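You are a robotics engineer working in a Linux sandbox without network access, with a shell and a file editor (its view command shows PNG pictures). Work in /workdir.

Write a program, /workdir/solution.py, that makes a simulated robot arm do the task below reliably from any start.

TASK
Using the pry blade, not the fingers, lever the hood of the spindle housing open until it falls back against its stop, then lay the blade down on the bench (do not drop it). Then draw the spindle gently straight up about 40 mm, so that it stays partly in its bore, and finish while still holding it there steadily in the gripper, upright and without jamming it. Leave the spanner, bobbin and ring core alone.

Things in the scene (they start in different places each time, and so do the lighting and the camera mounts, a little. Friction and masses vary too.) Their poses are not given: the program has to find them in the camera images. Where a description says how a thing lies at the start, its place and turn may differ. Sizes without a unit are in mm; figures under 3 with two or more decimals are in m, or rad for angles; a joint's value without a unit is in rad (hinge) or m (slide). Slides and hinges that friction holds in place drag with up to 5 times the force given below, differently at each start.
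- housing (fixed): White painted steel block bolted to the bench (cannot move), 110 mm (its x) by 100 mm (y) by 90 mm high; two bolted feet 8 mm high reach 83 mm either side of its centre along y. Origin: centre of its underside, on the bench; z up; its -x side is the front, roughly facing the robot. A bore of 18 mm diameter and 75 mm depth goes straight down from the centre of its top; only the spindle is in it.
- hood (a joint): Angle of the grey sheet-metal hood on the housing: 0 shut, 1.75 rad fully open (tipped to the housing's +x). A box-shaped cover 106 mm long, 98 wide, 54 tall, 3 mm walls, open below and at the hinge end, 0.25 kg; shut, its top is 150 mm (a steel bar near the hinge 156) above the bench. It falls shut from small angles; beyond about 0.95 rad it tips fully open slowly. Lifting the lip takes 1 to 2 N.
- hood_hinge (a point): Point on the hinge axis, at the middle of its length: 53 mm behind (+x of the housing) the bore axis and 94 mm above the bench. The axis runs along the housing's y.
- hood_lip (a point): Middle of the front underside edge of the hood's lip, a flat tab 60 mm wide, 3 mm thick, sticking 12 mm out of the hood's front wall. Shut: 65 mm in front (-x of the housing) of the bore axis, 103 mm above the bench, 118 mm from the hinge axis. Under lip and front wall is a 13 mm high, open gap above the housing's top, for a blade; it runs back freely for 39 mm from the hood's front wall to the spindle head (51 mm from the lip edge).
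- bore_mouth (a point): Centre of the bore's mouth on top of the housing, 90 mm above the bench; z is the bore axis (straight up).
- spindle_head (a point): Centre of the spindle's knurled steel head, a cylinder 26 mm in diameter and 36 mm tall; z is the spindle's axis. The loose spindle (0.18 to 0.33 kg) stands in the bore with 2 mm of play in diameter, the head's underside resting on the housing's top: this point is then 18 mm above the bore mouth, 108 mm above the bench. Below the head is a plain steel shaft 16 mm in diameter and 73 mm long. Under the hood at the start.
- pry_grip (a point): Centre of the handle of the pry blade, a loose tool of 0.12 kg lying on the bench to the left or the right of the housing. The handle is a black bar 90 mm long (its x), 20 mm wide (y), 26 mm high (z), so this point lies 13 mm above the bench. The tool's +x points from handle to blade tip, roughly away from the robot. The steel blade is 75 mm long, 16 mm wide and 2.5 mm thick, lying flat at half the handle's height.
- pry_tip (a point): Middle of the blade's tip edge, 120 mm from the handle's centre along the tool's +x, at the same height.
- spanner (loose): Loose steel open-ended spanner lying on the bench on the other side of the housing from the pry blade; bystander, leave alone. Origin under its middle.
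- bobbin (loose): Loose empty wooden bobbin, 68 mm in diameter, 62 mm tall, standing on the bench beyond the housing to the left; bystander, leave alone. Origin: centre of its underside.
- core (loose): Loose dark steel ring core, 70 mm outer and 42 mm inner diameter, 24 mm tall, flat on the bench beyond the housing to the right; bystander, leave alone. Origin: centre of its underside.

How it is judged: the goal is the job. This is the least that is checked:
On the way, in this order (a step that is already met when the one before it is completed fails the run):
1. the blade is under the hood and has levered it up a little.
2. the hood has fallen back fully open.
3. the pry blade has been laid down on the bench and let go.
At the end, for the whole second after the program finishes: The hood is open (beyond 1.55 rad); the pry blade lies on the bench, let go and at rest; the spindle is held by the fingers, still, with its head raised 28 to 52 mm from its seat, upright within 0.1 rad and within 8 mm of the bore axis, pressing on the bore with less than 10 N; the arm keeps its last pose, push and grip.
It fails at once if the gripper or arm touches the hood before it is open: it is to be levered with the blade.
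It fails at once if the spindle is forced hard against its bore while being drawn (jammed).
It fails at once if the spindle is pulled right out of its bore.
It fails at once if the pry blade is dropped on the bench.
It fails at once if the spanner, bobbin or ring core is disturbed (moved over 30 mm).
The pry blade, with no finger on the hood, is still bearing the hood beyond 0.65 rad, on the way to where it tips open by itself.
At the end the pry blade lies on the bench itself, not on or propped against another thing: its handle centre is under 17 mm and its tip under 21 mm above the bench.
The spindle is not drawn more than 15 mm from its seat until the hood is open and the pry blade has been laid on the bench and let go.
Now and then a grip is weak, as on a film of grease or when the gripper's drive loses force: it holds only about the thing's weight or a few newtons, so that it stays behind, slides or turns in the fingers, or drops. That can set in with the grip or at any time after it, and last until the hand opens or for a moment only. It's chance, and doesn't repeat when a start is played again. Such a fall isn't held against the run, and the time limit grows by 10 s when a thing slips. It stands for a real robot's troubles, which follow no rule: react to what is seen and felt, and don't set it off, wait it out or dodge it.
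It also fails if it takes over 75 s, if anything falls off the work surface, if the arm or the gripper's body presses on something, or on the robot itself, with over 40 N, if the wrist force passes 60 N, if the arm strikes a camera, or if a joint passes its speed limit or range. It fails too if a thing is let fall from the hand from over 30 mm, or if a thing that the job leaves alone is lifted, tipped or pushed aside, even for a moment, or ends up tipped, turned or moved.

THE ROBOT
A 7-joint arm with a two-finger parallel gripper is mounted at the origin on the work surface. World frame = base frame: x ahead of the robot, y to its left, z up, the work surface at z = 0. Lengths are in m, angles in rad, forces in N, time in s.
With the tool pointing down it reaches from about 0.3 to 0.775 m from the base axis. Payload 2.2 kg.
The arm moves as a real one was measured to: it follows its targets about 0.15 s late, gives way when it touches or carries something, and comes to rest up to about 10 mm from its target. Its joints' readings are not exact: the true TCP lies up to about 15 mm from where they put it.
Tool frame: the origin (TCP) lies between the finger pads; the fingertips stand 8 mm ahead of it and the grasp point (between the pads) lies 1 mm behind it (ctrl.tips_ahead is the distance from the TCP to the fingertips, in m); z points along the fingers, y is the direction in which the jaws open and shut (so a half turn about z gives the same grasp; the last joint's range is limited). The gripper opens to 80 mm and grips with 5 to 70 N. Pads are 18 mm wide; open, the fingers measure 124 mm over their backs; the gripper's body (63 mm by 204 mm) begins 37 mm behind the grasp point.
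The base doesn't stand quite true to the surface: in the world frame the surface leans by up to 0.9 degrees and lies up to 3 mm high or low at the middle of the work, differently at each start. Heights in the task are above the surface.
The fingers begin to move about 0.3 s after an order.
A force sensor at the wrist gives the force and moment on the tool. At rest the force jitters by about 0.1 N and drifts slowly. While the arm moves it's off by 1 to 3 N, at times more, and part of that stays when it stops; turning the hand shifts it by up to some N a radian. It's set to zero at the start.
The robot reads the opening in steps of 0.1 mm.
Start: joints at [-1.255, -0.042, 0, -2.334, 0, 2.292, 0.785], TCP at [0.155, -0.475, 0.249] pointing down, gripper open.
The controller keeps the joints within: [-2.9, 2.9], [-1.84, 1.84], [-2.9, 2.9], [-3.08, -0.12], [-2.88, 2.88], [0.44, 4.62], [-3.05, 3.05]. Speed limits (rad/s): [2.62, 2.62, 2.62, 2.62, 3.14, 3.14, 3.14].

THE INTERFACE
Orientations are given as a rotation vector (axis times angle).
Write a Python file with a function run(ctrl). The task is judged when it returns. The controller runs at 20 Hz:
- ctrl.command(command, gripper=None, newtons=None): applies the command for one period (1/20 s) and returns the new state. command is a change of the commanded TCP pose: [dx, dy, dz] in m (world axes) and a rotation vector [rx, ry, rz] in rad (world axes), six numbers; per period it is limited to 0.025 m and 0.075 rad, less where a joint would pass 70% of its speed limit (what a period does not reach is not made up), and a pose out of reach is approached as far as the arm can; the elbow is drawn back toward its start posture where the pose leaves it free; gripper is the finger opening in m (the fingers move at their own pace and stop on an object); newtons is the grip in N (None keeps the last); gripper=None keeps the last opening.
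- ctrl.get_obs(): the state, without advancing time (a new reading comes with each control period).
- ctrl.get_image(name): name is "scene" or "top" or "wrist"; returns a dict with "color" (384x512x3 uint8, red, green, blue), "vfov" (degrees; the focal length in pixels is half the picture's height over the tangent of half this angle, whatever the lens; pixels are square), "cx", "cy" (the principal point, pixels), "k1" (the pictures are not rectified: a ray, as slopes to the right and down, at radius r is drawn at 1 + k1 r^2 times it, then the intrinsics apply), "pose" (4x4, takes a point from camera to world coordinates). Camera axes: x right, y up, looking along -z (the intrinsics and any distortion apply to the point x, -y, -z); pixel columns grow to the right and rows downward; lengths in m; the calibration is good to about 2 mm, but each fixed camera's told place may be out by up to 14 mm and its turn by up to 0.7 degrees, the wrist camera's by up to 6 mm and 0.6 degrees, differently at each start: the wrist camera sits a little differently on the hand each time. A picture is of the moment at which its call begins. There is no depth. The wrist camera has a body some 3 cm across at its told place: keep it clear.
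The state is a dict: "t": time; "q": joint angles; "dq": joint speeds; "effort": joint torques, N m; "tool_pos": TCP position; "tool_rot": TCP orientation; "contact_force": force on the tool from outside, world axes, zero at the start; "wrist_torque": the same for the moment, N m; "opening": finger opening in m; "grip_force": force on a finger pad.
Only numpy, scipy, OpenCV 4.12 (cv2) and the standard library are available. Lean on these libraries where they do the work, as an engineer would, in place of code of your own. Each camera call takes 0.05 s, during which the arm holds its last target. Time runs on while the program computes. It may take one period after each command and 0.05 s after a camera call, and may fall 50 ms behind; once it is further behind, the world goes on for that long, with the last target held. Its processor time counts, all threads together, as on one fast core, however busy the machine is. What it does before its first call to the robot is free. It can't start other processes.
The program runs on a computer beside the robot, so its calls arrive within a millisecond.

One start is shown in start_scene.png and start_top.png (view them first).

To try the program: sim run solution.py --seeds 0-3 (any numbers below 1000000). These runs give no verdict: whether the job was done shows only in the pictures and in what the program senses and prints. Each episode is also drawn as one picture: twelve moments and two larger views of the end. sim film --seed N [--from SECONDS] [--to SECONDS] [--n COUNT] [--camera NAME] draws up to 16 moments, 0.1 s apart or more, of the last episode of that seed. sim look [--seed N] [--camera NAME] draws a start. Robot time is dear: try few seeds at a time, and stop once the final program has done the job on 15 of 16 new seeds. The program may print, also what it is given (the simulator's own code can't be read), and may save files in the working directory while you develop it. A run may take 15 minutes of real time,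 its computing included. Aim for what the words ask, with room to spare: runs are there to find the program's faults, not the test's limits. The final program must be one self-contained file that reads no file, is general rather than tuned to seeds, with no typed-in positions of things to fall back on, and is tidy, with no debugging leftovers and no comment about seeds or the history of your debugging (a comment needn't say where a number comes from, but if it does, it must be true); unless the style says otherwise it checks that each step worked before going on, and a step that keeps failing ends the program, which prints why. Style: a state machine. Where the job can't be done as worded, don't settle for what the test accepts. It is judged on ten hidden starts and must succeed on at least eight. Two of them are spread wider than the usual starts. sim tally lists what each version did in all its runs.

View /workdir/start_scene.png

View /workdir/start_top.png

```bash
cd /workdir; ls -la; sim --help; nproc; python3 -V
```

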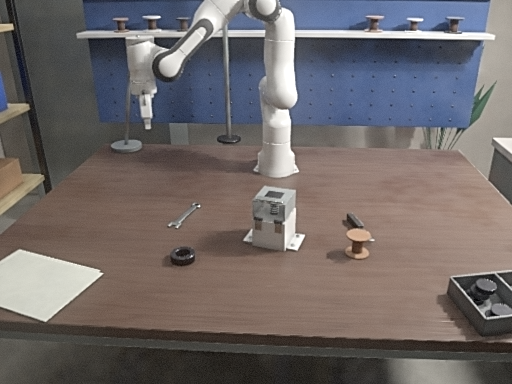

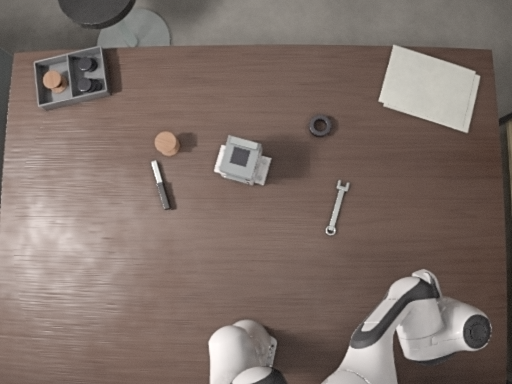

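```text
total 528
drwxr-xr-x  3 agent agent   4096 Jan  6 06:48 .
drwxr-xr-x 23 root  root    4096 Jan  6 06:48 ..
drwxr-xr-x  2 agent agent   4096 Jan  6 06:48 pics
-rw-r--r--  1 agent agent 281393 Jan  1  1970 start_scene.png
-rw-r--r--  1 agent agent 242150 Jan  1  1970 start_top.png
usage: sim [-h] {run,look,film,tally} ...

positional arguments:
  {run,look,film,tally}

options:
  -h, --help            show this help message and exit
4
Python 3.13.15
```

```bash
cd /workdir; for c in run look film tally; do sim $c --help; done; ls pics; python3 -c "import scipy,cv2,numpy;print(scipy.__version__,cv2.__version__,numpy.__version__)"; pip list 2>/dev/null
```

```bash
cd /workdir; python3 -c "
import cv2
a=cv2.imread('start_top.png')[110:240,130:370];b=cv2.imread('start_scene.png')[160:290,150:390]
import numpy as np
cv2.imwrite('/tmp/z.png',cv2.resize(np.vstack([a,b]),None,fx=5,fy=5,interpolation=cv2.INTER_CUBIC))"
```

View /tmp/z.png

```text
usage: sim run [-h] [--seeds SEEDS] [--film] program

positional arguments:
  program

options:
  -h, --help     show this help message and exit
  --seeds SEEDS
  --film
usage: sim look [-h] [--seed SEED] [--camera CAMERA]

options:
  -h, --help       show this help message and exit
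  --seed SEED
  --camera CAMERA
usage: sim film [-h] [--seed SEED] [--from START] [--to STOP] [--n N]
                [--camera CAMERA]

options:
  -h, --help       show this help message and exit
  --seed SEED
  --from START
  --to STOP
  --n N
  --camera CAMERA
usage: sim tally [-h] [program]

positional arguments:
  program

options:
  -h, --help  show this help message and exit
1.16.1 4.12.0 2.3.5
```

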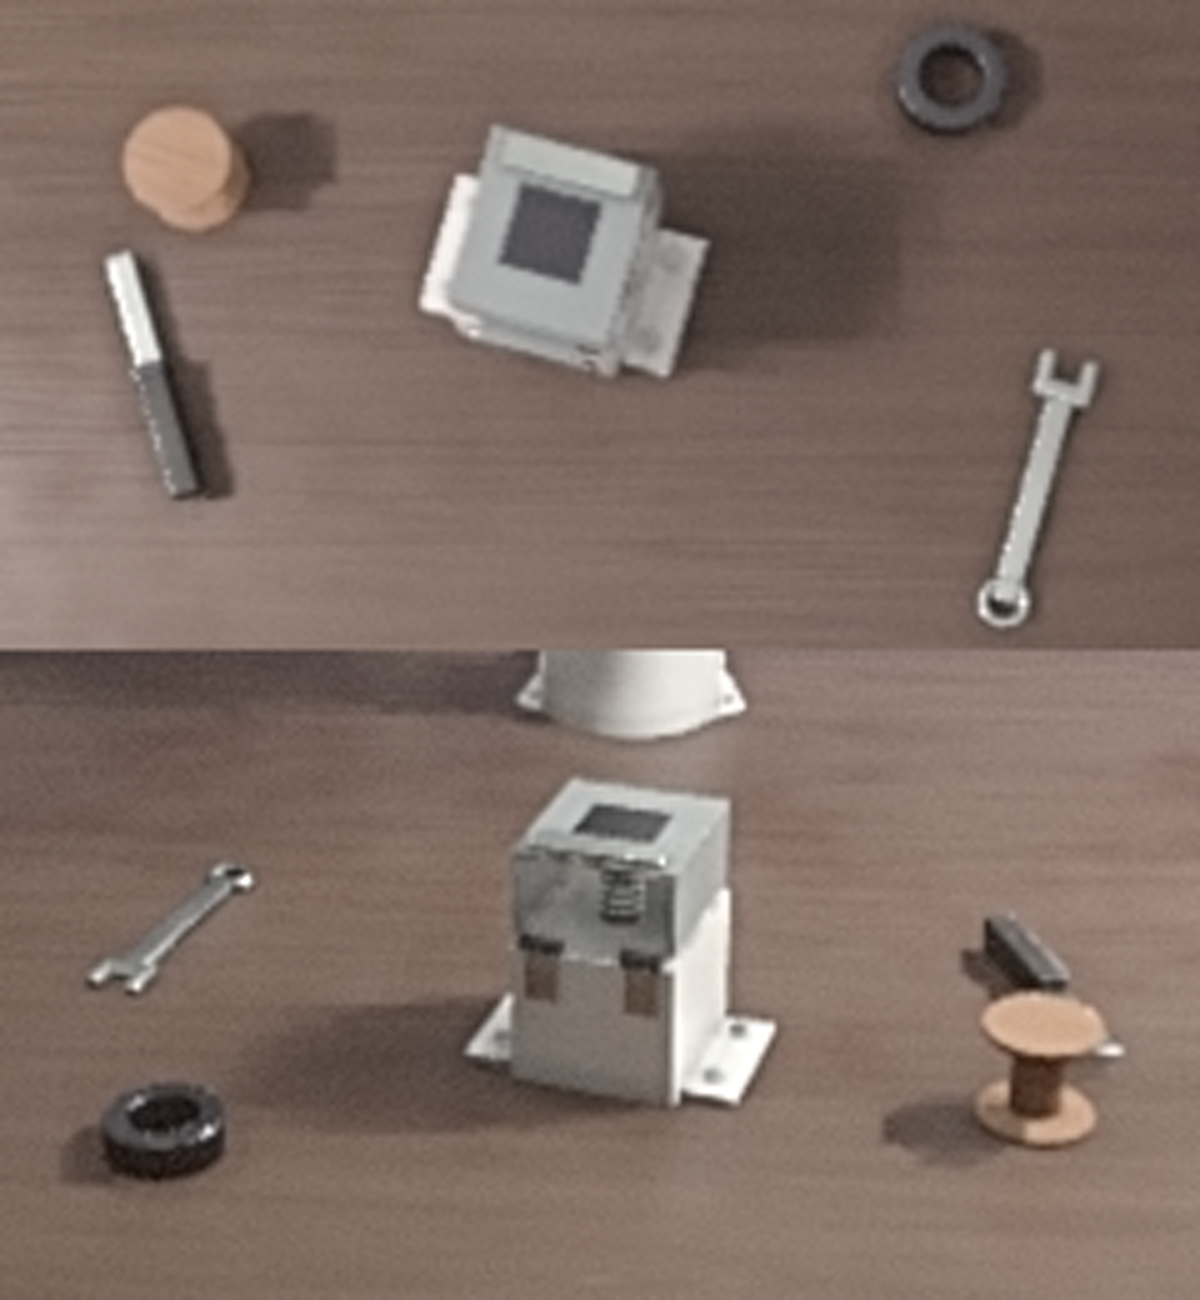

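```bash
cd /workdir; for s in 1 2 3 4 5 6 7 8; do sim look --seed $s --camera top; done; sim look --seed 1 --camera wrist;sim look --seed 1; ls pics
```

```text
picture: /workdir/pics/look_1.png
picture: /workdir/pics/look_2.png
picture: /workdir/pics/look_3.png
picture: /workdir/pics/look_4.png
picture: /workdir/pics/look_5.png
picture: /workdir/pics/look_6.png
picture: /workdir/pics/look_7.png
picture: /workdir/pics/look_8.png
picture: /workdir/pics/look_9.png
picture: /workdir/pics/look_10.png
look_1.png
look_10.png
look_2.png
look_3.png
look_4.png
look_5.png
look_6.png
look_7.png
look_8.png
look_9.png
```

```bash
cd /workdir; python3 -c "
import cv2,numpy as np
I=[cv2.imread(f'pics/look_{i}.png') for i in range(1,11)]
print([i.shape for i in I])
I=[cv2.resize(i,(512,384)) for i in I[:9]]
cv2.imwrite('/tmp/z.png',np.vstack([np.hstack(I[k:k+3]) for k in (0,3,6)]))"
```

View /tmp/z.png

```text
[(384, 512, 3), (384, 512, 3), (384, 512, 3), (384, 512, 3), (384, 512, 3), (384, 512, 3), (384, 512, 3), (384, 512, 3), (384, 512, 3), (384, 512, 3)]
```

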